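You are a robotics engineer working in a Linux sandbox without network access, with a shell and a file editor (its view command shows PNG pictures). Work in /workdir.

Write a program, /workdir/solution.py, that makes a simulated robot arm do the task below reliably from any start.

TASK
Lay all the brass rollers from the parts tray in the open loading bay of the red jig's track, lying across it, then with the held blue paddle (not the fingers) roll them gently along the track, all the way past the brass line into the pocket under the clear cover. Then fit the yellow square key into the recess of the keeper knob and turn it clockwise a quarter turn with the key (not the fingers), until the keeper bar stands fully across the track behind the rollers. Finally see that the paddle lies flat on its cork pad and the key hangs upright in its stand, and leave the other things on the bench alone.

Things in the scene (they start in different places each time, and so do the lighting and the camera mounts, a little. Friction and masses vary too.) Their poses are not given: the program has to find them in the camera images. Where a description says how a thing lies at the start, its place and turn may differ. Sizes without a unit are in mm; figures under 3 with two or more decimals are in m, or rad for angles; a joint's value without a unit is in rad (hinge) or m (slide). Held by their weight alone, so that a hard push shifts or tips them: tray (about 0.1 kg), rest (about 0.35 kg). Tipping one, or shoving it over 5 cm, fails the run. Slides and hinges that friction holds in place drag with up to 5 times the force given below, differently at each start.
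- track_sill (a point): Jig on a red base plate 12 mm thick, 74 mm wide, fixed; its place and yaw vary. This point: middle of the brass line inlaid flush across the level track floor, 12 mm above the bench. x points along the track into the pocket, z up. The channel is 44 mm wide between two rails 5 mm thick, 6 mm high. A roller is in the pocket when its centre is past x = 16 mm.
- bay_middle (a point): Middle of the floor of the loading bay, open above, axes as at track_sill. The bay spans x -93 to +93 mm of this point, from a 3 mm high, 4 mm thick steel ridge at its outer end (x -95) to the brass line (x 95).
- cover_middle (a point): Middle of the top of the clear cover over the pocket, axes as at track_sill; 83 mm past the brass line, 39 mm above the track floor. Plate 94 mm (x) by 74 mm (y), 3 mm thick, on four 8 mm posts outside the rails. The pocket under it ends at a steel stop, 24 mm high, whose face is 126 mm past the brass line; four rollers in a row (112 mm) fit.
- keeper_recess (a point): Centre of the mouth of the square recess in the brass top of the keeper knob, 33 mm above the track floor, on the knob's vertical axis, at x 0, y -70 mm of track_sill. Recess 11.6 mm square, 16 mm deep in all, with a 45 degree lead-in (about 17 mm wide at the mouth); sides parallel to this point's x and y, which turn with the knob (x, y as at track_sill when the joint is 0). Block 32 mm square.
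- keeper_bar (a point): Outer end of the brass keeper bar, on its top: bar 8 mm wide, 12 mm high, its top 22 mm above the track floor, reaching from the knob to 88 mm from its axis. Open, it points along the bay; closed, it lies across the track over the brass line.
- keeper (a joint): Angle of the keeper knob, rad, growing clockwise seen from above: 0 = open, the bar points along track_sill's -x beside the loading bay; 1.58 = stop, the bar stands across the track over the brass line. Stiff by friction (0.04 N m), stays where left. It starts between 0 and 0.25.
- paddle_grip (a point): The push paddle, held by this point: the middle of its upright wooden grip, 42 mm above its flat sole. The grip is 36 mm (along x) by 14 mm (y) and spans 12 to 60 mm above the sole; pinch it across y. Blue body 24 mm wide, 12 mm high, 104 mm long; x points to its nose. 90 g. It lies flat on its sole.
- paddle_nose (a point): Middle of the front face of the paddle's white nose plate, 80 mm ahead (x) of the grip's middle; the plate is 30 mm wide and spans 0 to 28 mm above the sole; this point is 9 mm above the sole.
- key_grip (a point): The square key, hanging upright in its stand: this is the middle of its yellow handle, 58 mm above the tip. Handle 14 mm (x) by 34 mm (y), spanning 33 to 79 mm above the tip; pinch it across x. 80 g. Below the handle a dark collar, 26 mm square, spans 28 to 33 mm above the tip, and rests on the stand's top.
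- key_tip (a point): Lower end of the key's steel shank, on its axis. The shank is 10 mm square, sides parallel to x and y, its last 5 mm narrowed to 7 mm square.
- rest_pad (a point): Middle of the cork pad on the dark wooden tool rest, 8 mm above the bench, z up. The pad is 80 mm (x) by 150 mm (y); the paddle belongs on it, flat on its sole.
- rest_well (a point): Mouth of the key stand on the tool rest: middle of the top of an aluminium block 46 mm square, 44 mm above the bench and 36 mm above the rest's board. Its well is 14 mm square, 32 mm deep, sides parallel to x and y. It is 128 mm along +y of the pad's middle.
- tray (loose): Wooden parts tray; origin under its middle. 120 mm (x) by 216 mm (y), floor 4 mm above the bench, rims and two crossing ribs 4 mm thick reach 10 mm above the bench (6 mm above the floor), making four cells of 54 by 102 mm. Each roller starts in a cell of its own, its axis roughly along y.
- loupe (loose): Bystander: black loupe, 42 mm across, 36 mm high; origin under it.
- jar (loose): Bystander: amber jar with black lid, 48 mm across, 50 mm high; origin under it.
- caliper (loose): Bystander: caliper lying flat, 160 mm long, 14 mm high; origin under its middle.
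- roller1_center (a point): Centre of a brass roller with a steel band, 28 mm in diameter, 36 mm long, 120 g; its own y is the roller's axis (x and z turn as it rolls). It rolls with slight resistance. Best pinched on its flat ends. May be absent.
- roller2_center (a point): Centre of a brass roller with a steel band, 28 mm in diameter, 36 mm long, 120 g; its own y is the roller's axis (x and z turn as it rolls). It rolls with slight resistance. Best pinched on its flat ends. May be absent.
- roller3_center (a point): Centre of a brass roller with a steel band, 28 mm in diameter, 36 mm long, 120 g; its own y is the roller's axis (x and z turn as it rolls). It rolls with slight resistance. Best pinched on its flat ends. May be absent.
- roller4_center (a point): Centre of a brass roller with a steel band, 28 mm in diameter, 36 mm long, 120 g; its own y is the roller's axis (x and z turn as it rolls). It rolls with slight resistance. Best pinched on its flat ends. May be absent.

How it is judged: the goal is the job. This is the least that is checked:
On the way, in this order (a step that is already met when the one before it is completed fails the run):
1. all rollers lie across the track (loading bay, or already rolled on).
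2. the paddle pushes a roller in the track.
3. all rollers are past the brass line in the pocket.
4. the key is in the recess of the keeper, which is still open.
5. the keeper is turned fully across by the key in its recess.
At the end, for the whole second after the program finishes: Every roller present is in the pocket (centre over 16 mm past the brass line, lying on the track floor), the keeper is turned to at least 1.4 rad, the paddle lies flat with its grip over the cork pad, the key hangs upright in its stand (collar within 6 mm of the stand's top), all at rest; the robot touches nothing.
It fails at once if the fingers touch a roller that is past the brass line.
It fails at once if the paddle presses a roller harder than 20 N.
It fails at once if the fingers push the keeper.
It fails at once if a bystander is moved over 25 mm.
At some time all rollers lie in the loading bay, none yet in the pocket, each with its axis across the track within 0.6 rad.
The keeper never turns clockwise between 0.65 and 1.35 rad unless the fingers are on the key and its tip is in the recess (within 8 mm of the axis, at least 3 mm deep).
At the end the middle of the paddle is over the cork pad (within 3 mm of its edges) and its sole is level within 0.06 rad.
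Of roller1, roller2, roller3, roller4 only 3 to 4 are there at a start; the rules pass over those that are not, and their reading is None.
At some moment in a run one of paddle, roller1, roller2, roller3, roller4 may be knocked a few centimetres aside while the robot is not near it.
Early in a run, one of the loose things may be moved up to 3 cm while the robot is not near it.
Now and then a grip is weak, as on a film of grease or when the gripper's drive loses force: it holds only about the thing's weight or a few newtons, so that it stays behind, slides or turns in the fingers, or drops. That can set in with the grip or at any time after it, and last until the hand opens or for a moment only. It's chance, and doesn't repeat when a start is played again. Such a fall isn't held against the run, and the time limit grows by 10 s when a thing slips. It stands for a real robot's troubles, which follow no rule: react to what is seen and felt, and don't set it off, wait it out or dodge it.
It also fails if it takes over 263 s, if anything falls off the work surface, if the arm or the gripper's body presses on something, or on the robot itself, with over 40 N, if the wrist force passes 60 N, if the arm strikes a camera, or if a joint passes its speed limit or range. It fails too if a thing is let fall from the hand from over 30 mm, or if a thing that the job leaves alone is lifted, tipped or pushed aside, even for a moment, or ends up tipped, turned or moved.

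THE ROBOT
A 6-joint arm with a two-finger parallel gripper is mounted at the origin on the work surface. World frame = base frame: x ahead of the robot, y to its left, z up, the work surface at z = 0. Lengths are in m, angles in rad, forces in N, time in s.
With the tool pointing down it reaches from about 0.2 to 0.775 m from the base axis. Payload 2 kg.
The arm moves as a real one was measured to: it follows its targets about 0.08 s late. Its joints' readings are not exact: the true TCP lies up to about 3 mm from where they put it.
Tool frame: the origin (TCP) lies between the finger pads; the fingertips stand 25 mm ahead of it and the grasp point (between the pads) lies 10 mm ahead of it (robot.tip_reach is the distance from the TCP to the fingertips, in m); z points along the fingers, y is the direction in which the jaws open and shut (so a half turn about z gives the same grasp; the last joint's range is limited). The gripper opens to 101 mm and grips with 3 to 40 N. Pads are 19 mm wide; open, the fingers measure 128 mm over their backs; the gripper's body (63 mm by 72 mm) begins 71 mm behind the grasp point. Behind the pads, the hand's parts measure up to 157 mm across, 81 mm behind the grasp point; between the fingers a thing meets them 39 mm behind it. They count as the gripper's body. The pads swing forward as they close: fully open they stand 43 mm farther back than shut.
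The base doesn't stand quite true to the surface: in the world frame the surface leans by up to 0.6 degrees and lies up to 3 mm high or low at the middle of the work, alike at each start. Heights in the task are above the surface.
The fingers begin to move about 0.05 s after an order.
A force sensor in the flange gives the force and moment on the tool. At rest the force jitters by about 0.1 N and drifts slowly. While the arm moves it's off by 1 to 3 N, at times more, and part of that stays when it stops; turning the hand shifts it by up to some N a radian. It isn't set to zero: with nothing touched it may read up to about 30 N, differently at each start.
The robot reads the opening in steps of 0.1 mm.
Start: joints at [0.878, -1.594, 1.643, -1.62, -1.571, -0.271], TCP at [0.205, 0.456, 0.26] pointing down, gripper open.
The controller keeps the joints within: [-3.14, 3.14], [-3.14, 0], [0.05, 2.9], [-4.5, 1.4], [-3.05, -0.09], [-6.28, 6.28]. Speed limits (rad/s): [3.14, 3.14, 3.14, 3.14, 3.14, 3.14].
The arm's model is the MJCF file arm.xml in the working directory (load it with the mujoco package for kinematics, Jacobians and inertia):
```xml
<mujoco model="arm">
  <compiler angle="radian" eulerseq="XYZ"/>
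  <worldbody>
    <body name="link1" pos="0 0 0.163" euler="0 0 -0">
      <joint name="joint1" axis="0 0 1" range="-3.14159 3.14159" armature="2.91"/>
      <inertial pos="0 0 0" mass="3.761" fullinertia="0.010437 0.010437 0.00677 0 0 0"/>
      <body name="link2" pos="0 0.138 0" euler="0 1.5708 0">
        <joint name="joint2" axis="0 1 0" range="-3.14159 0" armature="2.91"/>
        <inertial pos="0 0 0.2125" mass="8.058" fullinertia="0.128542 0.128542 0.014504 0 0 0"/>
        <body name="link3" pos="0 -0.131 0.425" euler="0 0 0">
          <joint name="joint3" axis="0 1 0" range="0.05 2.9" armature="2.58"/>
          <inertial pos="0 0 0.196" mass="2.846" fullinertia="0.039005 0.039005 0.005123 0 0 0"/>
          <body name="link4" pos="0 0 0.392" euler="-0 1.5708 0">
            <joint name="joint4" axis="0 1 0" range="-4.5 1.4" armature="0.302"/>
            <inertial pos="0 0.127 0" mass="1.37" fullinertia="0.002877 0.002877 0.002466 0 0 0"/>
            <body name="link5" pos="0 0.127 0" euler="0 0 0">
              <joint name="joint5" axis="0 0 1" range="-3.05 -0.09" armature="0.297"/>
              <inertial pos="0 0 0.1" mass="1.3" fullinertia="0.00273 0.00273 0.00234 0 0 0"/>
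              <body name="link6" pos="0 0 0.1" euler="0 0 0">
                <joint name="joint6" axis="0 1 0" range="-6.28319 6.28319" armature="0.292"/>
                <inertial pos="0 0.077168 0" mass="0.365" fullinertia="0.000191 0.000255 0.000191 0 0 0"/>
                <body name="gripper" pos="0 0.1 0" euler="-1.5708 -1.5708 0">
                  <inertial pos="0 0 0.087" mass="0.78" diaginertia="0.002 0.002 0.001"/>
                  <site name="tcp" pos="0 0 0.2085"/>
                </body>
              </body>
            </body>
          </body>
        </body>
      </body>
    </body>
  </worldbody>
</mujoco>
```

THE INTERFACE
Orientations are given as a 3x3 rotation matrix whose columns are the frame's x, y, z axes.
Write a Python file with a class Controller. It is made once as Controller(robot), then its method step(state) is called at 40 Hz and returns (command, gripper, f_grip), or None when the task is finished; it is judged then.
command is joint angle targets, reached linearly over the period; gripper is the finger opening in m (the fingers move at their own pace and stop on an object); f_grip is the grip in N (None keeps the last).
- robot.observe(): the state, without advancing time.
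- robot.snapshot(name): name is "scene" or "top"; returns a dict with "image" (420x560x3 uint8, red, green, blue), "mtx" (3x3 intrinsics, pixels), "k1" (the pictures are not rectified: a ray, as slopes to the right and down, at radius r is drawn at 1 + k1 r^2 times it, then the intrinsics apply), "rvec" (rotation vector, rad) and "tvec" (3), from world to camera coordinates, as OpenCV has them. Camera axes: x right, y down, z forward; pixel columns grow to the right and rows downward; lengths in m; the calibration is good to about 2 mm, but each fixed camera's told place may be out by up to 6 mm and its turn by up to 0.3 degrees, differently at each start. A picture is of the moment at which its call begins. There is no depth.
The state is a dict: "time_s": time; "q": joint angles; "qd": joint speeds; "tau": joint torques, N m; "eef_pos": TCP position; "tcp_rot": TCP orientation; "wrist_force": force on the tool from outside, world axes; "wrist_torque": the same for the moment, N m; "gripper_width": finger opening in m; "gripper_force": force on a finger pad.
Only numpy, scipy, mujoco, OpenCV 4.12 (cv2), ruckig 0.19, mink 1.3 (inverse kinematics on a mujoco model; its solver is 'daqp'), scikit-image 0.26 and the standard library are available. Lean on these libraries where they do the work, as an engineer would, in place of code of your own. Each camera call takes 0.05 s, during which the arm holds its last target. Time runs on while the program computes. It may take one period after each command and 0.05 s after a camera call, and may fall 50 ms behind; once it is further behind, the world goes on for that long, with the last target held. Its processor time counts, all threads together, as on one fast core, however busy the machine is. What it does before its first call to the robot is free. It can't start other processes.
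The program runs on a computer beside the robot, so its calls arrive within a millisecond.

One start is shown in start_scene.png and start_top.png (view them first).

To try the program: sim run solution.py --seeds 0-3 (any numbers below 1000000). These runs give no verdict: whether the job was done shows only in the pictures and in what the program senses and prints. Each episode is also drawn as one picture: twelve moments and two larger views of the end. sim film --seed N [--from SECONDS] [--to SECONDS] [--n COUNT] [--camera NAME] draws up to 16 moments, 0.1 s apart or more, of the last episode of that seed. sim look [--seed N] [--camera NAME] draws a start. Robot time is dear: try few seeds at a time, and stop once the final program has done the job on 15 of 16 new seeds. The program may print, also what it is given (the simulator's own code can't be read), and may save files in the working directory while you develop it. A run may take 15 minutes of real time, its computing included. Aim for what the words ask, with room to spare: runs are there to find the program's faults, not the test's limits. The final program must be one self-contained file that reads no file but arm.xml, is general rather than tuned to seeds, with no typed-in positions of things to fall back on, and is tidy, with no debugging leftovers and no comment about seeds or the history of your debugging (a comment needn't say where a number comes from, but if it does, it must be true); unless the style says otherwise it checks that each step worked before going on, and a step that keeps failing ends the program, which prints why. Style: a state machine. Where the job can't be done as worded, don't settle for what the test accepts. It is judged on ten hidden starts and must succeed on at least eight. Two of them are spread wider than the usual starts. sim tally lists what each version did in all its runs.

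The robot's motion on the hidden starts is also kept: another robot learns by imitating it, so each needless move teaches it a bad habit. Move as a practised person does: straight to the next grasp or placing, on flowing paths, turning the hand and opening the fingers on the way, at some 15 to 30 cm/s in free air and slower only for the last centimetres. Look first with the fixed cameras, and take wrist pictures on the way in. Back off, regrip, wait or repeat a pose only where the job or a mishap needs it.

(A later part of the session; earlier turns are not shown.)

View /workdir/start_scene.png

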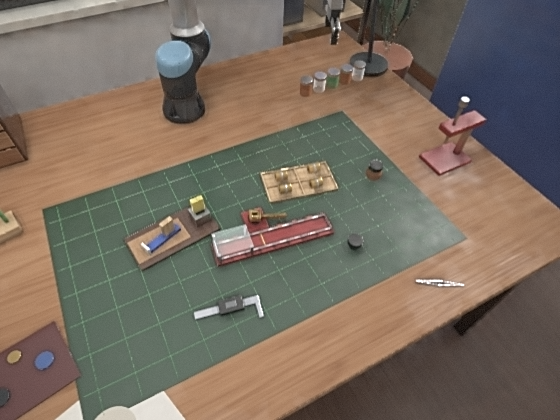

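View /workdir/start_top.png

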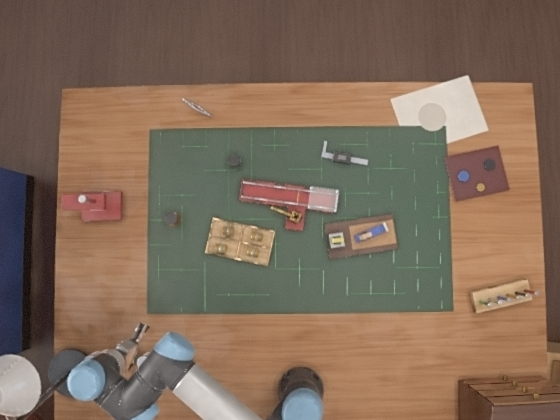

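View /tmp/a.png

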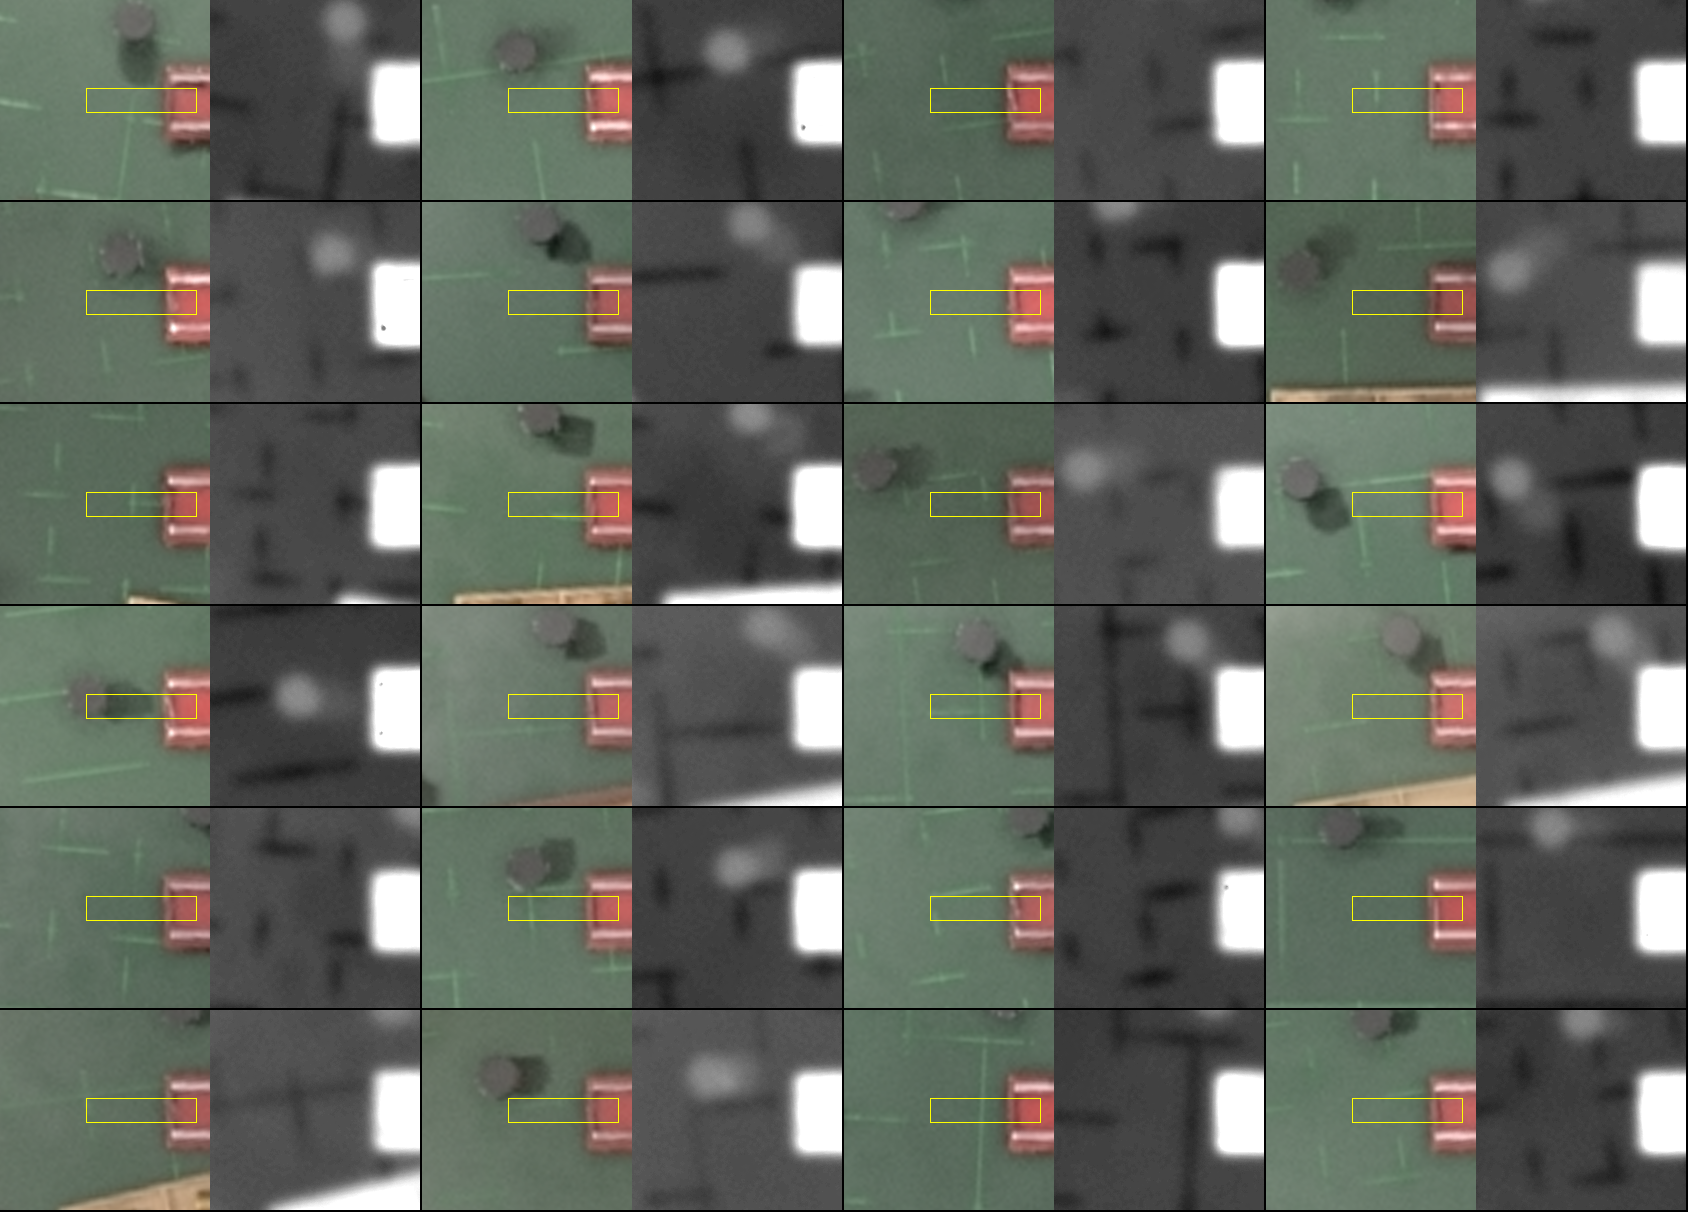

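```bash
cd /workdir; mkdir -p src; cat > src/1_base.py <<'E'
"""Loads the rollers into the jig, rolls them home with the paddle and closes the keeper with the key.

Things are found by drawing models of them and fitting the drawings to the two fixed cameras' pictures. The
cameras' told poses are corrected by watching the blue cap of the robot's own wrist. The job itself is a state
machine (Controller): each state does one step, checks it and names the next state.

Lengths are in m, except in the shapes, which are written in mm.
"""
from collections import Counter
from dataclasses import dataclass

import cv2
import mujoco
import numpy as np
from scipy.optimize import least_squares

cv2.setNumThreads(1)
MM = 1e-3
DT = 0.025


# ---------------------------------------------------------------- frames

def pose(x=0.0, y=0.0, z=0.0, yaw=0.0):
    c, s = np.cos(yaw), np.sin(yaw)
    return np.array([[c, -s, 0, x], [s, c, 0, y], [0, 0, 1, z], [0, 0, 0, 1.0]])


def rigid(rotvec=(0, 0, 0), shift=(0, 0, 0)):
    T = np.eye(4)
    T[:3, :3] = cv2.Rodrigues(np.array(rotvec, float))[0]
    T[:3, 3] = shift
    return T


def inverse(T):
    out = np.eye(4)
    out[:3, :3] = T[:3, :3].T
    out[:3, 3] = -T[:3, :3].T @ T[:3, 3]
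    return out


def apply(T, points):
    return np.asarray(points, float) @ T[:3, :3].T + T[:3, 3]


def heading(T, axis=0):
    return np.arctan2(T[1, axis], T[0, axis])


def wrap(angle, period=2 * np.pi):
    return (angle + period / 2) % period - period / 2


def nudged(T, dx, dy, turn=0.0, dz=0.0):
    """T shifted, and turned about the vertical through its origin."""
    out = pose(yaw=turn) @ T
    out[:3, 3] = T[:3, 3] + (dx, dy, dz)
    return out


def apart(A, B):
    """Distance between two poses along the bench."""
    return np.linalg.norm(A[:2, 3] - B[:2, 3])


# The bench's lean and height in the robot's frame, measured by touching it with the fingertips.
# Everything below works in the bench frame, whose z = 0 is the surface.
BENCH = rigid((-0.0035, 0.0079, 0), (0, 0, 0.0037))


# ---------------------------------------------------------------- shapes

RED, STEEL, BRASS, PINK = (175, 80, 80), (190, 180, 180), (170, 138, 85), (180, 145, 145)
WOOD, CORK, WALNUT, BLUE = (195, 160, 120), (185, 145, 110), (105, 80, 70), (80, 95, 175)
WHITE, YELLOW, DARK, GREY = (225, 222, 218), (205, 195, 100), (60, 58, 56), (170, 168, 165)
SKY, MAT, BLUE_ON_CORK = (140, 180, 205), (85, 110, 90), (130, 120, 150)


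def luma_chroma(rgb):
    """Colours as brightness, redness and blueness (Y, Cr, Cb)."""
    matrix = np.float32([[0.299, 0.5, -0.169], [0.587, -0.419, -0.331], [0.114, -0.081, 0.5]])
    return np.asarray(rgb, np.float32) @ matrix


class Part:
    """A convex solid between two like rings of corners. Parts of a higher layer are drawn later."""

    def __init__(self, ring0, ring1, colour, layer=0, ends=True):
        n = len(ring0)
        self.corners = np.vstack([ring0, ring1]) * MM
        self.faces = [np.array([i, (i + 1) % n, n + (i + 1) % n, n + i]) for i in range(n)]
        if ends:
            self.faces += [np.arange(n), np.arange(n, 2 * n)]
        self.colour, self.layer = colour, layer


def oblong(x0, x1, y0, y1, z):
    return np.array([(x0, y0, z), (x1, y0, z), (x1, y1, z), (x0, y1, z)], float)


def circle(radius, z, sides, slant=0.0):
    a = (np.arange(sides) + 0.5) * 2 * np.pi / sides
    r = radius * 2 / (1 + np.cos(np.pi / sides))
    return np.c_[r * np.cos(a), r * np.sin(a), z + slant * np.sin(a)]


def box(x0, x1, y0, y1, z0, z1, colour, layer=0):
    return Part(oblong(x0, x1, y0, y1, z0), oblong(x0, x1, y0, y1, z1), colour, layer)


def drum(radius, half_length, colour, layer, ends=True):
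    """A cylinder along y."""
    return Part(*(circle(radius, y, 12)[:, [0, 2, 1]] for y in (-half_length, half_length)), colour, layer, ends)


class Shape:
    """A rigid set of parts. A plain shape is drawn in one colour, as a silhouette."""

    def __init__(self, *parts, plain=False):
        owner = np.array([k for k, p in enumerate(parts) for _ in p.faces])
        first = np.cumsum([0] + [len(p.corners) for p in parts])
        self.corners = np.vstack([p.corners for p in parts])
        self.faces = [f + i for p, i in zip(parts, first) for f in p.faces]
        self.labels = np.arange(len(self.faces)) * (not plain)
        self.centres = np.array([p.corners.mean(0) for p in parts])[owner]
        self.layers = np.array([p.layer for p in parts])[owner]
        self.colours = luma_chroma([p.colour for p in parts])[owner]
        self.middles = np.array([self.corners[f].mean(0) for f in self.faces])
        normals = np.array([np.cross(*(self.corners[f[1:3]] - self.corners[f[0]])) for f in self.faces])
        self.normals = normals * np.sign((normals * (self.middles - self.centres)).sum(1))[:, None]


# Origins: jig at track_sill, keeper on its axis at floor height, rest at rest_pad, tray under its middle,
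# roller at its centre, paddle and key at their grip points, cap at the TCP.
JIG = Shape(box(-30, 30, -111, -37, -12, 0, RED, -1), box(-196, 134, -37, 37, -12, 0, RED),
            box(-2, 2, -22, 22, -0.1, 0, BRASS, 1), box(-192, -188, -22, 22, 0, 3, STEEL, 2),
            box(36, 130, -37, 37, 38.9, 39, PINK, 2), box(-192, 126, 22, 27, 0, 6, STEEL, 3),
            box(-192, 126, -27, -22, 0, 6, STEEL, 3), box(126, 134, -27, 27, 0, 24, STEEL, 4))
KEEPER = Shape(box(-88, -16, -4, 4, 10, 22, BRASS, 6), box(-16, 16, -16, 16, 10, 33, BRASS, 6),
               box(-6.5, 6.5, -6.5, 6.5, 32.9, 33, DARK, 7))
STAND_PART = box(-23, 23, 105, 151, 0, 36, GREY, 2)
STAND = Shape(STAND_PART)
REST = Shape(box(-60, 60, -77, 157, -8, -1, WALNUT), box(-40, 40, -75, 75, -1, 0, CORK, 1), STAND_PART)
TRAY = Shape(box(-60, 60, -108, 108, 0, 10, WOOD), box(-56, 56, -104, 104, 9.9, 10, WOOD, 1))
ROLLER = Shape(drum(14, 18, BRASS, 0), drum(14.1, 3, STEEL, 1, ends=False))
PADDLE_BODY = box(-30, 74, -12, 12, -42, -30, BLUE, 4)
PADDLE = Shape(PADDLE_BODY, box(74, 80, -15, 15, -42, -14, WHITE, 5), box(-18, 18, -7, 7, -30, 18, WOOD, 5))
KEY_HEAD = box(-13, 13, -13, 13, -30, -25, DARK, 4), box(-7, 7, -17, 17, -25, 21, YELLOW, 5)
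KEY = Shape(box(-5, 5, -5, 5, -58, -30, STEEL, 3), *KEY_HEAD)
SEATED_KEY = Shape(*KEY_HEAD)
CAP = Shape(Part(circle(39, 327, 16, -16), circle(36, 353, 16), SKY),
            Part(circle(36, 353, 16), circle(30.5, 360, 16), SKY), plain=True)

KNOB = pose(0, -0.070)          # the keeper's axis, from the jig
WELL = pose(0, 0.128, 0.066)    # the key hanging in its stand, from the rest
RADIUS = 0.014                  # of a roller
KEEPER_STOP = 1.58


# ---------------------------------------------------------------- the robot

def tip_reach(width):
    """How far the fingertips stand ahead of the TCP: the pads swing on 55 mm links."""
    return np.sqrt(0.055 ** 2 - (np.clip(width, 0, 0.101) / 2 + 0.0033) ** 2) - 0.0299


def hand_pose(h):
    """The hand's frame (at the TCP, z away from the fingers, y along the jaws) from x, y, z, yaw and pitch."""
    return pose(*h[:4]) @ rigid((0, h[4], 0))


def hand_values(T, yaw_near):
    """The inverse of hand_pose, for level jaws."""
    yaw = yaw_near + wrap(heading(T, 1) - np.pi / 2 - yaw_near)
    return np.r_[T[:3, 3], yaw, np.arctan2(-T[2, 0], T[2, 2])]


def pads(width):
    w, tip = width / MM / 2, -tip_reach(width) / MM
    return Shape(box(-9.5, 9.5, w, w + 9, tip, tip + 32, DARK, 5), box(-9.5, 9.5, -w - 9, -w, tip, tip + 32, DARK, 5))


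def linkage(width):
    """The gripper's body and finger links, drawn a little large."""
    w, knuckle = width / MM / 2, 27 - tip_reach(width) / MM
    links = [Part(oblong(-12, 12, s * w, s * (w + 22), knuckle), oblong(-12, 12, 0, s * 26, 80), GREY) for s in (1, -1)]
    return Shape(box(-18, 18, -37, 37, 70, 200, GREY), *links, plain=True)


class Arm:
    """Kinematics in the bench frame."""

    TOOL = np.diag([1.0, -1.0, -1.0, 1.0])
    # Capsules that cover the links: body, two ends in its frame, radius.
    CAPSULES = (("link1", (0, 0, -0.16), (0, 0, 0.03), 0.07), ("link2", (0, -0.1, 0), (0, 0.03, 0), 0.07),
                ("link2", (0, 0, 0), (0, 0, 0.425), 0.06), ("link2", (0, 0.03, 0.425), (0, -0.14, 0.425), 0.07),
                ("link3", (0, 0, 0), (0, 0, 0.392), 0.044), ("link4", (0, -0.03, 0), (0, 0.127, 0), 0.046),
                ("link5", (0, 0, -0.03), (0, 0, 0.1), 0.046), ("link6", (0, -0.03, 0), (0, 0.1, 0), 0.046))

    def __init__(self):
        self.model = mujoco.MjModel.from_xml_path("arm.xml")
        self.data = mujoco.MjData(self.model)

    def hand(self, q):
        self.data.qpos[:] = q
        mujoco.mj_kinematics(self.model, self.data)
        T = np.eye(4)
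        T[:3, :3], T[:3, 3] = self.data.site_xmat[0].reshape(3, 3), self.data.site_xpos[0]
        return inverse(BENCH) @ T @ self.TOOL

    def link(self, name):
        """A link's frame at the joint angles last given to hand()."""
        T, body = np.eye(4), self.data.body(name)
        T[:3, :3], T[:3, 3] = body.xmat.reshape(3, 3), body.xpos
        return inverse(BENCH) @ T

    def cap(self, q):
        T = self.hand(q)
        x, y, z = self.link("link5")[:3, :3].T
        T[:3, :3] = np.c_[x, z, -y]
        return T

    def solve(self, q, goal):
        """Joint angles near q that put the hand at the goal, or None if there are none within the joints' ranges."""
        q, J = np.array(q), np.zeros((6, 6))
        for _ in range(30):
            T = self.hand(q)
            error = np.array([goal[:3, 3] - T[:3, 3], cv2.Rodrigues(goal[:3, :3] @ T[:3, :3].T)[0].ravel()])
            if np.abs(error).max() < 2e-5:
                low, high = self.model.jnt_range.T
                return q if np.all((q > low + 0.03) & (q < high - 0.03)) else None
            mujoco.mj_comPos(self.model, self.data)
            mujoco.mj_jacSite(self.model, self.data, J[:3], J[3:], 0)
            change = np.linalg.solve(J.T @ J + 1e-6 * np.eye(6), J.T @ (error @ BENCH[:3, :3].T).ravel())
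            q += change * min(1.0, 0.4 / np.abs(change).max())
        return None


# ---------------------------------------------------------------- pictures

class Camera:
    """A fixed camera: its told pose, and a correction to it (turn and shift)."""

    def __init__(self, shot):
        self.told = rigid(shot["rvec"], shot["tvec"]) @ BENCH
        mtx = np.asarray(shot["mtx"])
        self.focal, self.centre, self.k1 = mtx.diagonal()[:2], mtx[:2, 2], shot["k1"]
        self.correct(np.zeros(6))

    def correct(self, correction):
        self.T = rigid(correction[:3], correction[3:]) @ self.told
        self.place = inverse(self.T)[:3, 3]

    def project(self, points):
        p = apply(self.T, points)
        slope = p[..., :2] / p[..., 2:]
        return slope * (1 + self.k1 * (slope ** 2).sum(-1, keepdims=True)) * self.focal + self.centre

    def point_at(self, pixel, height):
        """The point at this height that is drawn at the pixel."""
        slope = drawn = (pixel - self.centre) / self.focal
        for _ in range(5):
            slope = drawn / (1 + self.k1 * slope @ slope)
        ray = np.r_[slope, 1] @ self.T[:3, :3]
        return self.place + ray * (height - self.place[2]) / ray[2]


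def draw(camera, items, window, fine=4):
    """Draws (shape, pose) items into a window of the picture, with fine subpixels to the pixel.
    Each face gets its own number; the background is 0."""
    x0, y0, x1, y1 = window
    canvas = np.zeros(((y1 - y0) * fine, (x1 - x0) * fine), np.uint8)
    polygons, number = [], 1
    for shape, T in items:
        eye = (camera.place - T[:3, 3]) @ T[:3, :3]
        uv = (camera.project(apply(T, shape.corners)) - (x0 - 0.5, y0 - 0.5)) * fine - 0.5
        uv = np.rint(uv * 16).astype(np.int32)
        facing = np.flatnonzero(((eye - shape.middles) * shape.normals).sum(1) > 0)
        order = shape.layers[facing] - np.linalg.norm(shape.centres[facing] - eye, axis=1)
        labels = shape.labels[facing] + number
        polygons += zip(order.tolist(), labels.tolist(), (uv[shape.faces[i]] for i in facing))
        number += len(shape.faces)
    for _, label, polygon in sorted(polygons, key=lambda p: p[0]):
        cv2.fillConvexPoly(canvas, polygon, label, cv2.LINE_8, 4)
    return canvas


def blur(image, sigma):
    return cv2.GaussianBlur(image, (0, 0), sigma, borderType=cv2.BORDER_REPLICATE).reshape(image.shape)


class View:
    """One picture. free marks the pixels that the robot doesn't hide; free_but_pads leaves the pads in view."""

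    def __init__(self, camera, rgb, arm, q, width):
        self.camera, self.rgb = camera, rgb
        self.image = luma_chroma(rgb)
        self.image[..., 0] = blur(self.image[..., 0], 0.7)
        hand = arm.hand(q)
        robot = self.outline([(linkage(width), hand)])
        for name, *ends, radius in arm.CAPSULES:
            ends = apply(arm.link(name), ends)
            thickness = 2.1 * radius * camera.focal[0] / apply(camera.T, ends)[:, 2].min()
            cv2.line(robot, *camera.project(ends).round().astype(int).tolist(), 1, int(thickness) + 2)
        self.free_but_pads = 1 - robot
        self.free = 1 - cv2.dilate(robot | self.outline([(pads(width), hand)]), np.ones((3, 3)))

    def outline(self, items):
        return (draw(self.camera, items, (0, 0, *self.rgb.shape[1::-1]), 1) > 0).astype(np.uint8)

    def sample(self, layer, points):
        """A layer of this picture, read at a grid of points."""
        return cv2.remap(layer, self.camera.project(points).astype(np.float32), None, cv2.INTER_LINEAR)

    def shows(self, point, radius):
        """Whether the robot hides nothing within this radius of the point."""
        u, v = self.camera.project(point).round().astype(int)
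        r = int(radius * self.camera.focal[0] / np.linalg.norm(point - self.camera.place)) + 1
        return bool(self.free[max(v - r, 0):v + r + 1, max(u - r, 0):u + r + 1].all())


def grid(xs, ys, z):
    x, y = np.meshgrid(xs, ys)
    return np.dstack([x, y, np.full_like(x, z)])


# ---------------------------------------------------------------- fitting drawings to pictures

# Channels, how blurred they are in the pictures (pixels), and their weight.
LUMA, CHROMA = (slice(0, 1), 0.85, 1.0), (slice(1, 3), 1.4, 2.5)


class Comparison:
    """Compares a drawing with one picture. The lighting is unknown, so each face's colour is fitted and the
    background is filled in from around the outline."""

    FINE = 4

    def __init__(self, view, items, soften, mask, channels):
        self.camera, self.soften, self.channels = view.camera, soften, channels
        uv = np.vstack([self.camera.project(apply(T, shape.corners)) for shape, T in items])
        size, margin = view.free.shape[::-1], 7 + 2 * soften
        low = np.clip(uv.min(0) - margin, 0, np.subtract(size, 2)).astype(int)
        high = np.clip(uv.max(0) + margin, low + 2, size).astype(int)
        self.window = (*low, *high)
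        crop = np.s_[low[1]:high[1], low[0]:high[0]]
        self.image = blur(view.image[crop], soften) if soften else view.image[crop]
        self.free = mask(view)[crop].astype(np.float32)
        self.nominal = np.vstack([np.zeros((1, 3), np.float32)] + [shape.colours for shape, _ in items])
        self.trust = np.ones(self.free.size, np.float32)

    def coverage(self, items):
        """The numbers of the faces in view (the background first), and the share of each pixel that each covers."""
        labels = draw(self.camera, items, self.window, self.FINE)
        h, w = self.free.shape
        faces = np.r_[0, 1 + np.flatnonzero(np.bincount(labels.ravel(), minlength=2)[1:])]
        index = np.zeros(256, np.int64)
        index[faces] = np.arange(len(faces))
        pixel = (np.arange(h * self.FINE) // self.FINE * w)[:, None] + np.arange(w * self.FINE) // self.FINE
        cover = np.bincount((pixel * len(faces) + index[labels]).ravel(), minlength=h * w * len(faces))
        return faces, cover.reshape(h, w, -1).astype(np.float32) / self.FINE ** 2

    def match(self, items):
        """Fits the colours for this pose of the model and returns the weighted residuals."""
        faces, cover = self.coverage(items)
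        self.used = np.flatnonzero((blur(1 - cover[..., 0], 1.3 + self.soften) > 0.03) & (self.free > 0))
        self.weight = self.trust[self.used, None]
        self.palette = np.zeros((256, 4), np.float32)
        self.palette[0, 3] = 1
        self.background = np.zeros_like(self.image)
        self.solvers, residuals, bare = [], [], []
        for part, sigma, gain in self.channels:
            image, soft = self.image[..., part], blur(cover, np.hypot(sigma, self.soften))
            outside = soft[..., :1] ** 16 * self.free[..., None] + 1e-9
            around = np.dstack([image * outside, outside])
            around = blur(around, 1.5 + self.soften) + 0.02 * blur(around, 5)
            background = self.background[..., part] = around[..., :-1] / around[..., -1:]
            A = self.pixels(soft)[:, 1:] * self.weight
            b = self.pixels(image - soft[..., :1] * background) * self.weight
            prior = 0.15 * gain ** 2
            solver = np.linalg.inv(A.T @ A + prior * np.eye(A.shape[1], dtype=np.float32))
            colours = solver @ (A.T @ b + prior * self.nominal[faces[1:], part])
            self.palette[faces[1:], part] = colours
            self.solvers.append((A, solver))
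            residuals.append((b - A @ colours) * gain)
            bare.append(self.pixels(image - background) * gain)
        residuals = np.hstack(residuals)
        errors = ((residuals / self.weight) ** 2).sum(1)
        self.explained = float((np.hstack(bare) ** 2).sum() - errors.sum())
        self.trust = np.ones_like(self.trust)
        self.trust[self.used] = (1 + errors / 18 ** 2) ** -0.5
        return residuals.ravel()

    def pixels(self, layers):
        return layers.reshape(self.free.size, -1)[self.used]

    def paint(self, items):
        fine = cv2.LUT(cv2.merge([draw(self.camera, items, self.window, self.FINE)] * 4), self.palette[None])
        return cv2.resize(fine, self.free.shape[::-1], interpolation=cv2.INTER_AREA)

    def slope(self, ahead, behind):
        """The change in the drawing between two poses, less what a change of colours would explain."""
        change, columns = (self.paint(ahead) - self.paint(behind)) / 2, []
        change = change[..., :3] + change[..., 3:] * self.background
        for (part, sigma, gain), (A, solver) in zip(self.channels, self.solvers):
            d = self.pixels(blur(np.ascontiguousarray(change[..., part]), np.hypot(sigma, self.soften))) * self.weight
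            columns.append((d - A @ (solver @ (A.T @ d))) * gain)
        return np.hstack(columns).ravel()


FROM_FAR, FROM_NEAR, FROM_CLOSE = (3, 3, 1.5, 1.5, 0, 0, 0), (1.5, 1.5, 0, 0, 0), (0, 0, 0)


def fit(views, model, steps, blurs, mask=lambda view: view.free, channels=(LUMA, CHROMA)):
    """Gauss-Newton fit of model(parameters) -> items to the views, from zero, with one round for each blur.
    steps holds for each parameter a change that moves the drawing by about half a pixel.
    Returns the parameters and how much of the pictures' contrast the drawing explains."""
    p, level = np.zeros(len(steps)), None
    for soften in blurs:
        items = model(p)
        if soften != level:
            comparisons, level = [Comparison(v, items, soften, mask, channels) for v in views], soften
        probes = [(model(p + d), model(p - d)) for d in np.diag(steps)]
        H, g = 30 * np.eye(len(p)), np.zeros(len(p))
        for comparison in comparisons:
            residuals = comparison.match(items)
            J = np.array([comparison.slope(*pair) for pair in probes])
            H += J @ J.T
            g += J @ residuals
        p = p + np.clip(1.3 * np.linalg.solve(H, g), -3 - 2 * soften, 3 + 2 * soften) * steps
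    return p, sum(c.explained for c in comparisons)


def fit_flat(views, shape, T, blurs, context=()):
    """Fits a thing's place and turn on the bench."""
    steps = (1.5 * MM, 1.5 * MM, 2 * MM / np.linalg.norm(shape.corners, axis=1).max())
    p, explained = fit(views, lambda p: [(shape, nudged(T, *p)), *context], steps, blurs)
    return nudged(T, *p), explained


class Template:
    """Finds a large thing anywhere in reach by correlating plan drawings of it with the top view."""

    CELL = 0.008
    WEIGHTS = np.float32([1, 2.5, 2.5])
    place = np.array([0, 0, 1e3])  # with project(), a camera that draws plans

    def __init__(self, items, height):
        self.height, self.plans = height, []
        self.half = 3 + int(max(np.linalg.norm(apply(T, s.corners)[:, :2], axis=1).max() for s, T in items) / self.CELL)
        size = (2 * self.half + 1,) * 2
        palette = np.vstack([luma_chroma([MAT])] + [shape.colours for shape, _ in items]) * self.WEIGHTS
        for yaw in np.arange(36) * np.pi / 18:
            labels = draw(self, [(shape, pose(yaw=yaw) @ T) for shape, T in items], (0, 0, *size))
            plan = cv2.resize(palette[labels], size, interpolation=cv2.INTER_AREA)
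            inside = cv2.resize(np.float32(labels > 0), size, interpolation=cv2.INTER_AREA) > 0
            mask = cv2.dilate(np.float32(inside), np.ones((3, 3)))
            plan = (plan - plan[mask > 0].mean(0)) * mask[..., None]
            self.plans.append((yaw, plan / np.linalg.norm(plan), mask))

    def project(self, points):
        return points[..., :2] / self.CELL + self.half

    def find(self, view):
        """The best match's correlation and pose."""
        border = self.half * self.CELL
        points = grid(np.arange(0.25 - border, 0.82 + border, self.CELL),
                      np.arange(-0.45 - border, 0.45 + border, self.CELL), self.height)
        image = view.sample(view.image, points) * self.WEIGHTS
        moments, matches = np.dstack([image, (image ** 2).sum(2)]), []
        inner = np.s_[self.half:-self.half, self.half:-self.half]
        for yaw, plan, mask in self.plans:
            sums, n = cv2.filter2D(moments, -1, mask)[inner], mask.sum()
            spread = sums[..., 3] - (sums[..., :3] ** 2).sum(2) / n + 100 * n
            _, score, _, (j, i) = cv2.minMaxLoc(cv2.matchTemplate(image, plan, cv2.TM_CCORR) / np.sqrt(spread))
            matches.append((score, *points[inner][i, j], yaw))
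        score, *values = max(matches)
        return score, pose(*values)


E
cat > src/2_scene.py <<'E'
# ---------------------------------------------------------------- finding rollers

class RollerFinder:
    """Spots lying rollers in the top view: two yellow halves, each with a bright ridge, either side of a grey band."""

    CELL, HALF = 0.003, 7
    YAWS = np.arange(12) * np.pi / 12

    def __init__(self):
        x, y = np.meshgrid(*[np.arange(-self.HALF, self.HALF + 1) * self.CELL / MM] * 2)
        self.kernels = []
        for yaw in self.YAWS:
            across, along = x * np.cos(yaw) + y * np.sin(yaw), y * np.cos(yaw) - x * np.sin(yaw)

            def spot(a, b, wide, long):
                k = np.exp(-((across - a) / wide) ** 2 - ((along - b) / long) ** 4).ravel()
                return k / k.sum()

            self.kernels.append([spot(0, 0, 7, 3.5)] + [spot(a, b, 4, 6) for b in (-10.5, 10.5) for a in (-11, 0, 11)])
        self.kernels = np.float32(self.kernels).reshape(-1, x.size).T

    def features(self, view, points, allowed):
        rgb = np.float32(view.rgb)
        yellow = view.sample(rgb @ np.float32([0.5, 0.5, -1.25]), points)
        bright = view.sample(np.log(rgb @ np.float32([0.5, 0.5, 0]) + 20), points)
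        where = allowed & (blur(yellow, 2.5) > 15)
        size = (2 * self.HALF + 1,) * 2
        y, b = ((np.lib.stride_tricks.sliding_window_view(np.pad(layer, self.HALF), size)[where]
                 .reshape(-1, len(self.kernels)) @ self.kernels).reshape(-1, len(self.YAWS), 7).transpose(2, 0, 1).copy()
                for layer in (yellow, bright))
        return where, y, b

    def scores(self, view, points, allowed):
        where, y, b = self.features(view, points, allowed)
        ridge = np.minimum(b[2] - np.maximum(b[1], b[3]), b[5] - np.maximum(b[4], b[6]))
        flanks = y[[1, 3, 4, 6]].min(0)
        score = 100 * np.minimum(ridge, 0.15) + 0.5 * (flanks - y[0]) + np.minimum(flanks - 25, 0)
        best, yaw = np.zeros((2, *where.shape), np.float32)
        best[where], yaw[where] = score.max(1), self.YAWS[score.argmax(1)]
        return best, yaw


# ---------------------------------------------------------------- what is where

class Failure(Exception):
    """The job can't go on."""


class Scene:
    """What the robot believes about the bench, kept up to date from the cameras."""

    ANCHORS = {"jig": [(-0.15, 0, 0), (0.1, 0, 0), (0, -0.07, 0.02)],
               "rest": [(0, -0.04, 0), (0, 0.128, 0.03)], "tray": [(0, -0.08, 0.01), (0, 0.08, 0.01)]}

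    def __init__(self, arm):
        self.arm = arm
        paddle_smear = Shape(box(-16, 16, -50, 50, 0, 1, BLUE_ON_CORK, 3))
        self.templates = {"jig": Template([(JIG, pose()), (KEEPER, KNOB @ pose(yaw=-0.12))], 0.012),
                          "rest": Template([(REST, pose()), (SEATED_KEY, WELL), (paddle_smear, pose())], 0.008),
                          "tray": Template([(TRAY, pose())], 0.0)}
        self.roller_finder = RollerFinder()
        self.cameras, self.views = {}, {}
        self.cap_sightings, self.fixture_sightings = [], []
        self.calibration = np.zeros(21)
        self.first_poses = {}
        self.jig = self.rest = self.tray = self.paddle = self.key = None
        self.keeper = 0.12
        self.rollers, self.count = [], 0

    def update(self, shots, q, width):
        for name, shot in shots.items():
            camera = self.cameras.setdefault(name, Camera(shot))
            self.views[name] = View(camera, shot["image"], self.arm, q, width)
        self.q, self.width = q, width

    @property
    def both(self):
        return list(self.views.values())

    # -- calibration

    def sight_cap(self):
        """Notes where each camera draws the wrist's cap."""
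        T = self.arm.cap(self.q)
        middle = apply(T, (0, 0, 0.35))
        for name, view in self.views.items():
            camera = view.camera
            if np.any(np.abs(camera.project(middle) - (280, 210)) > (250, 180)):
                continue
            across = camera.T[:2, :3]
            p, _ = fit([view], lambda p: [(CAP, rigid(shift=p @ across) @ T)], (1.2 * MM,) * 2,
                       FROM_FAR if len(self.cap_sightings) < 2 else FROM_NEAR,
                       mask=lambda v: np.ones_like(v.free), channels=(CHROMA,))
            self.cap_sightings.append((name, middle, camera.project(middle + p @ across)))

    def calibrate(self):
        """Corrects both cameras so that they agree with the arm on the cap and with each other on the fixtures."""
        def placed(x):
            for camera, correction in zip(self.cameras.values(), x[:12].reshape(2, 6)):
                camera.correct(correction)
            return {name: nudged(T, *p) for (name, T), p in zip(self.first_poses.items(), x[12:].reshape(3, 3))}

        caps = {name: [np.array(column) for column in zip(*(s[1:] for s in self.cap_sightings if s[0] == name))]
                for name in self.cameras}

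        def residuals(x):
            poses = placed(x)
            out = [x[:12] / np.tile([0.002] * 3 + [0.003] * 3, 2)]
            for name, thing, pixels in self.fixture_sightings:
                drawn = self.cameras[name].project(apply(poses[thing], self.ANCHORS[thing]))
                out.append((drawn - pixels).ravel() / 0.2)
            for name, sightings in caps.items():
                if sightings:
                    error = (self.cameras[name].project(sightings[0]) - sightings[1]).ravel()
                    out.append(error / {"top": 0.2, "scene": 0.4}[name])
            return np.concatenate(out)

        top = self.cameras["top"]
        things = [T for T in (self.rest, self.tray, self.paddle, self.key, *self.rollers) if T is not None]
        pixels = [top.project(T[:3, 3]) for T in things]
        self.calibration = least_squares(residuals, self.calibration, loss="soft_l1", f_scale=2.0, x_scale=0.003,
                                         max_nfev=6, ftol=1e-3).x
        self.jig = placed(self.calibration)["jig"]
        for T, pixel in zip(things, pixels):
            T[:3, 3] = top.point_at(pixel, T[2, 3])

    # -- the first look

    def discover(self):
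        """Finds everything in the first pair of pictures."""
        top = self.views["top"]
        for name, template in self.templates.items():
            score, T = template.find(top)
            if score < 0.4:
                raise Failure(f"the {name} is not to be seen")
            setattr(self, name, T)
        self.jig, _ = fit_flat([top], JIG, self.jig, FROM_FAR[:4], [(KEEPER, self.knob())])
        self.rest, _ = fit_flat([top], REST, self.rest, FROM_FAR[:4])
        self.key = self.rest @ WELL
        self.find_paddle([top])
        self.measure_keeper([top], self.keeper)
        for name in self.ANCHORS:
            for camera, view in self.views.items():
                T = self.fit_fixture(name, [view], FROM_FAR)
                self.fixture_sightings.append((camera, name, view.camera.project(apply(T, self.ANCHORS[name]))))
                if view is top:
                    setattr(self, name, T)
                    self.first_poses[name] = T.copy()
        self.key = self.rest @ WELL
        self.sight_cap()
        self.calibrate()
        self.measure_keeper([top], self.keeper)
        self.rollers = [T for T in self.spot_rollers() if self.over_tray(T[:3, 3])][:4]
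        self.count = len(self.rollers)
        if self.count < 3:
            raise Failure(f"only {self.count} rollers are to be seen in the tray")

    def fit_fixture(self, name, views, blurs):
        T = getattr(self, name)
        parts = {"jig": [(JIG, pose()), (KEEPER, KNOB @ pose(yaw=-self.keeper))], "tray": [(TRAY, pose())],
                 "rest": [(REST, pose()), (SEATED_KEY, WELL), (PADDLE, inverse(self.rest) @ self.paddle)]}[name]
        p, _ = fit(views, lambda p: [(shape, nudged(T, *p) @ U) for shape, U in parts], (1.5 * MM, 1.5 * MM, 0.012), blurs)
        return nudged(T, *p)

    # -- the jig

    def knob(self, angle=None):
        return self.jig @ KNOB @ pose(yaw=-(self.keeper if angle is None else angle))

    def measure_keeper(self, views, guess):
        p, _ = fit(views, lambda p: [(JIG, self.jig), (KEEPER, self.knob(guess + p[0]))], (0.02,), FROM_NEAR)
        self.keeper = guess + p[0]

    def on_jig(self, T):
        """A roller's place along and across the track, and how far its axis is from lying across it."""
        local = inverse(self.jig) @ T
        return local[0, 3], local[1, 3], np.arccos(min(abs(local[1, 1]), 1))

    def in_track(self, T):
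        x, y, skew = self.on_jig(T)
        return -0.18 < x < 0.125 and abs(y) < 0.007 and skew < 0.35

    def blocked_behind_bay(self, tail):
        """Whether anything but the green mat shows between the jig's outer end and this x."""
        top = self.views["top"]
        points = apply(self.jig, grid(np.arange(min(tail, -0.21) - 0.012, -0.208, 0.003), np.arange(-0.022, 0.023, 0.003), 0.02))
        return bool((top.sample(top.image[..., 1].copy(), points) > -3).sum() > 5)

    # -- rollers

    def over_tray(self, point):
        return bool(np.all(np.abs(apply(inverse(self.tray), point)[:2]) < (0.058, 0.106)))

    def floor_at(self, point):
        x, y, _ = apply(inverse(self.jig), point)
        if (-0.196 < x < 0.134 and abs(y) < 0.037) or (abs(x) < 0.03 and -0.111 < y < 0):
            return 0.012
        x, y, _ = apply(inverse(self.rest), point)
        if abs(x) < 0.06 and -0.077 < y < 0.157:
            return 0.008
        return 0.004 if self.over_tray(point) else 0.0

    def spot_rollers(self):
        """The lying rollers in the top view, the surest first."""
        top, finder = self.views["top"], self.roller_finder
        points = grid(np.arange(0.22, 0.86, finder.CELL), np.arange(-0.52, 0.52, finder.CELL), 0.024)
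        others = top.outline([(KEEPER, self.knob()), (KEY, self.key), (PADDLE, self.paddle)])
        allowed = top.sample(cv2.erode(top.free, np.ones((11, 11))) & (1 - others), points) > 0
        score, yaw = finder.scores(top, points, allowed)
        found = []
        while score.max() > 10 and len(found) < 4:
            i, j = np.unravel_index(score.argmax(), score.shape)
            height = self.floor_at(points[i, j]) + RADIUS
            T = pose(*top.camera.point_at(top.camera.project(points[i, j]), height + 0.006)[:2], height, yaw[i, j])
            found.append(fit_flat([top], ROLLER, T, (0, 0, 0, 0), [])[0])
            cv2.circle(score, (int(j), int(i)), 7, 0, -1)
        return found

    # -- tools

    def patch(self, view, test, height):
        """The points, at this height, of the largest patch in reach that passes a colour test."""
        _, redness, blueness = cv2.split(view.image)
        count, labels, stats, centres = cv2.connectedComponentsWithStats(np.uint8(test(redness, blueness)) & view.free)
        for k in 1 + np.argsort(-stats[1:, cv2.CC_STAT_AREA]):
            x, y, _ = view.camera.point_at(centres[k], height)
            if 0.2 < x < 0.88 and abs(y) < 0.52 and stats[k, cv2.CC_STAT_AREA] > 15:
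                return np.array([view.camera.point_at(p[::-1], height) for p in np.argwhere(labels == k)])

    def find_paddle(self, views):
        points = self.patch(views[0], lambda r, b: b > 12, 0.02)
        middle = points.mean(0)
        axis = np.linalg.svd(points - middle, full_matrices=False)[2][0]
        guesses = [pose(*middle[:2], 0.05, np.arctan2(axis[1], axis[0]) + turn) @ pose(-0.044) for turn in (0, np.pi)]
        self.paddle = max((fit_flat(views, PADDLE, T, FROM_FAR) for T in guesses), key=lambda r: r[1])[0]


E
cat > dev/t7.py <<'E'
from util import *
exec(open('src/1_base.py').read()+open('src/2_scene.py').read())
D=caps();ims=[]
for d in D:
    S=Scene(Arm());t=time.time()
    S.update({n:d[n][0] for n in ('top','scene')},d['st']['q'],.1)
    try:S.discover()
    except Failure as e: print(e)
    print(round(time.time()-t,2),S.count,round(S.keeper,2),S.calibration[:12]*1e3,len(S.spot_rollers()))
    if len(ims)<12:
      for n,v in S.views.items(): ims.append(overlay(v.camera,v.rgb,[(JIG,S.jig),(KEEPER,S.knob()),(REST,S.rest),(PADDLE,S.paddle),(SEATED_KEY,S.key),(TRAY,S.tray)]+[(ROLLER,T) for T in S.rollers],3))
grid(ims,4,'/tmp/a.png')
E
export OMP_NUM_THREADS=1 OPENBLAS_NUM_THREADS=1; python dev/t7.py
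```

View /tmp/a.png

```text
1.12 3 0.02 [-0.79 -0.94 -0.24 -1.71  1.81 -2.32 -3.26 -2.63 -0.38 -1.96  4.11 -3.31] 3
1.11 4 0.1 [ 0.45 -0.03  0.55 -0.5  -0.58 -0.58  4.09 -1.94  0.23 -1.75 -3.73  0.3 ] 4
1.08 4 0.11 [ 0.6  -0.22  1.   -2.76 -1.82 -3.59  2.39  1.37 -0.58  2.26 -2.23  3.71] 4
1.08 3 0.06 [-0.82  0.65  0.38  0.44  1.67 -3.54  0.64  0.19 -0.6   1.2  -0.28  2.61] 4
1.07 4 0.06 [-1.59 -0.69  2.13 -2.03  3.39  0.36  3.04 -0.86 -1.46  1.24 -2.68  0.3 ] 4
1.07 4 0.18 [-0.84 -0.82  1.69 -2.05  0.73 -0.04  0.69 -1.3  -0.5   0.32  0.57 -0.41] 4
1.09 3 0.05 [-0.45 -0.04 -2.73  0.7   4.67 -2.41  2.75 -0.27  2.06 -0.02 -3.57  1.93] 3
1.11 3 0.1 [-1.43  0.52 -0.09  1.91  4.96 -3.59  0.41 -1.13 -0.24  0.36 -1.68  2.26] 3
1.09 4 0.02 [-0.53 -0.26 -0.94 -0.59  1.56 -3.28 -2.05  1.07 -0.36  1.77  2.26 -0.47] 4
1.1 4 0.06 [-0.12  0.75  4.72 -3.28 -3.73 -1.08  2.51 -0.42 -0.3  -0.09 -2.17  1.57] 4
1.09 3 0.17 [-1.39 -0.32  1.7  -2.01  1.25 -1.07  1.22  1.61 -0.93  3.93 -0.14  0.49] 3
1.1 4 0.16 [-0.47 -0.39  0.65 -0.92  0.24 -1.12 -3.52 -1.32 -0.56 -1.17  3.5  -0.33] 4
1.15 4 0.06 [-1.69 -1.06 -0.71 -0.77  6.69 -3.65  1.29 -1.6   0.48 -1.71 -1.21  2.04] 4
1.16 4 0.17 [ 0.26 -0.68  0.08 -2.62 -0.88 -3.79  1.06 -0.25  0.73 -1.16 -1.1   2.75] 4
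1.11 4 0.16 [-0.54  0.44 -0.66  1.56  3.79 -4.27  0.17  3.32 -1.95  4.8   0.64  2.51] 4
1.11 3 0.09 [-1.13 -1.2  -0.34 -3.83  1.45 -2.6   0.23  0.85  1.43  1.16  0.25  0.14] 3
1.11 4 0.19 [-1.71 -1.53  0.14 -4.56  3.93 -4.06  2.49  0.44  0.49  2.04 -2.79  3.09] 4
1.06 3 0.13 [-1.23 -1.28 -0.54 -2.75  3.09 -3.96 -2.44  0.58 -1.99  0.48  4.99 -5.14] 3
1.1 3 0.19 [-0.88 -0.68  0.06 -2.6  -0.81 -0.21 -1.17  1.49  2.16  2.47  2.63 -1.86] 4
1.11 3 0.05 [-1.98  0.58  0.81 -0.34  3.8  -0.03  3.93  0.74 -1.07  0.07  0.51  0.88] 4
1.11 3 0.05 [ 0.24 -0.31  0.11 -0.36 -0.18 -0.3   1.78 -3.12  0.17 -2.67 -1.6  -0.07] 3
1.14 3 0.01 [ 0.28 -0.56  0.02 -0.72 -0.04 -0.96  1.14 -4.32  0.13 -3.85 -1.03 -0.2 ] 3
1.12 4 0.15 [-0.82  0.25  0.6   0.18  3.64 -3.93  2.46 -0.54 -0.6   1.19 -4.03  3.66] 4
1.12 4 0.12 [-0.61  0.84  1.17  0.02  1.08 -3.38  1.62  0.35 -0.88  3.21 -1.67  3.09] 4
Traceback (most recent call last):
  File "/workdir/dev/t7.py", line 12, in <module>
    grid(ims,4,'/tmp/a.png')
    ~~~~^^^^^^^^^^^^^^^^^^^^
  File "<string>", line 324, in grid
ValueError: setting an array element with a sequence. The requested array has an inhomogeneous shape after 1 dimensions. The detected shape was (12,) + inhomogeneous part.
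```

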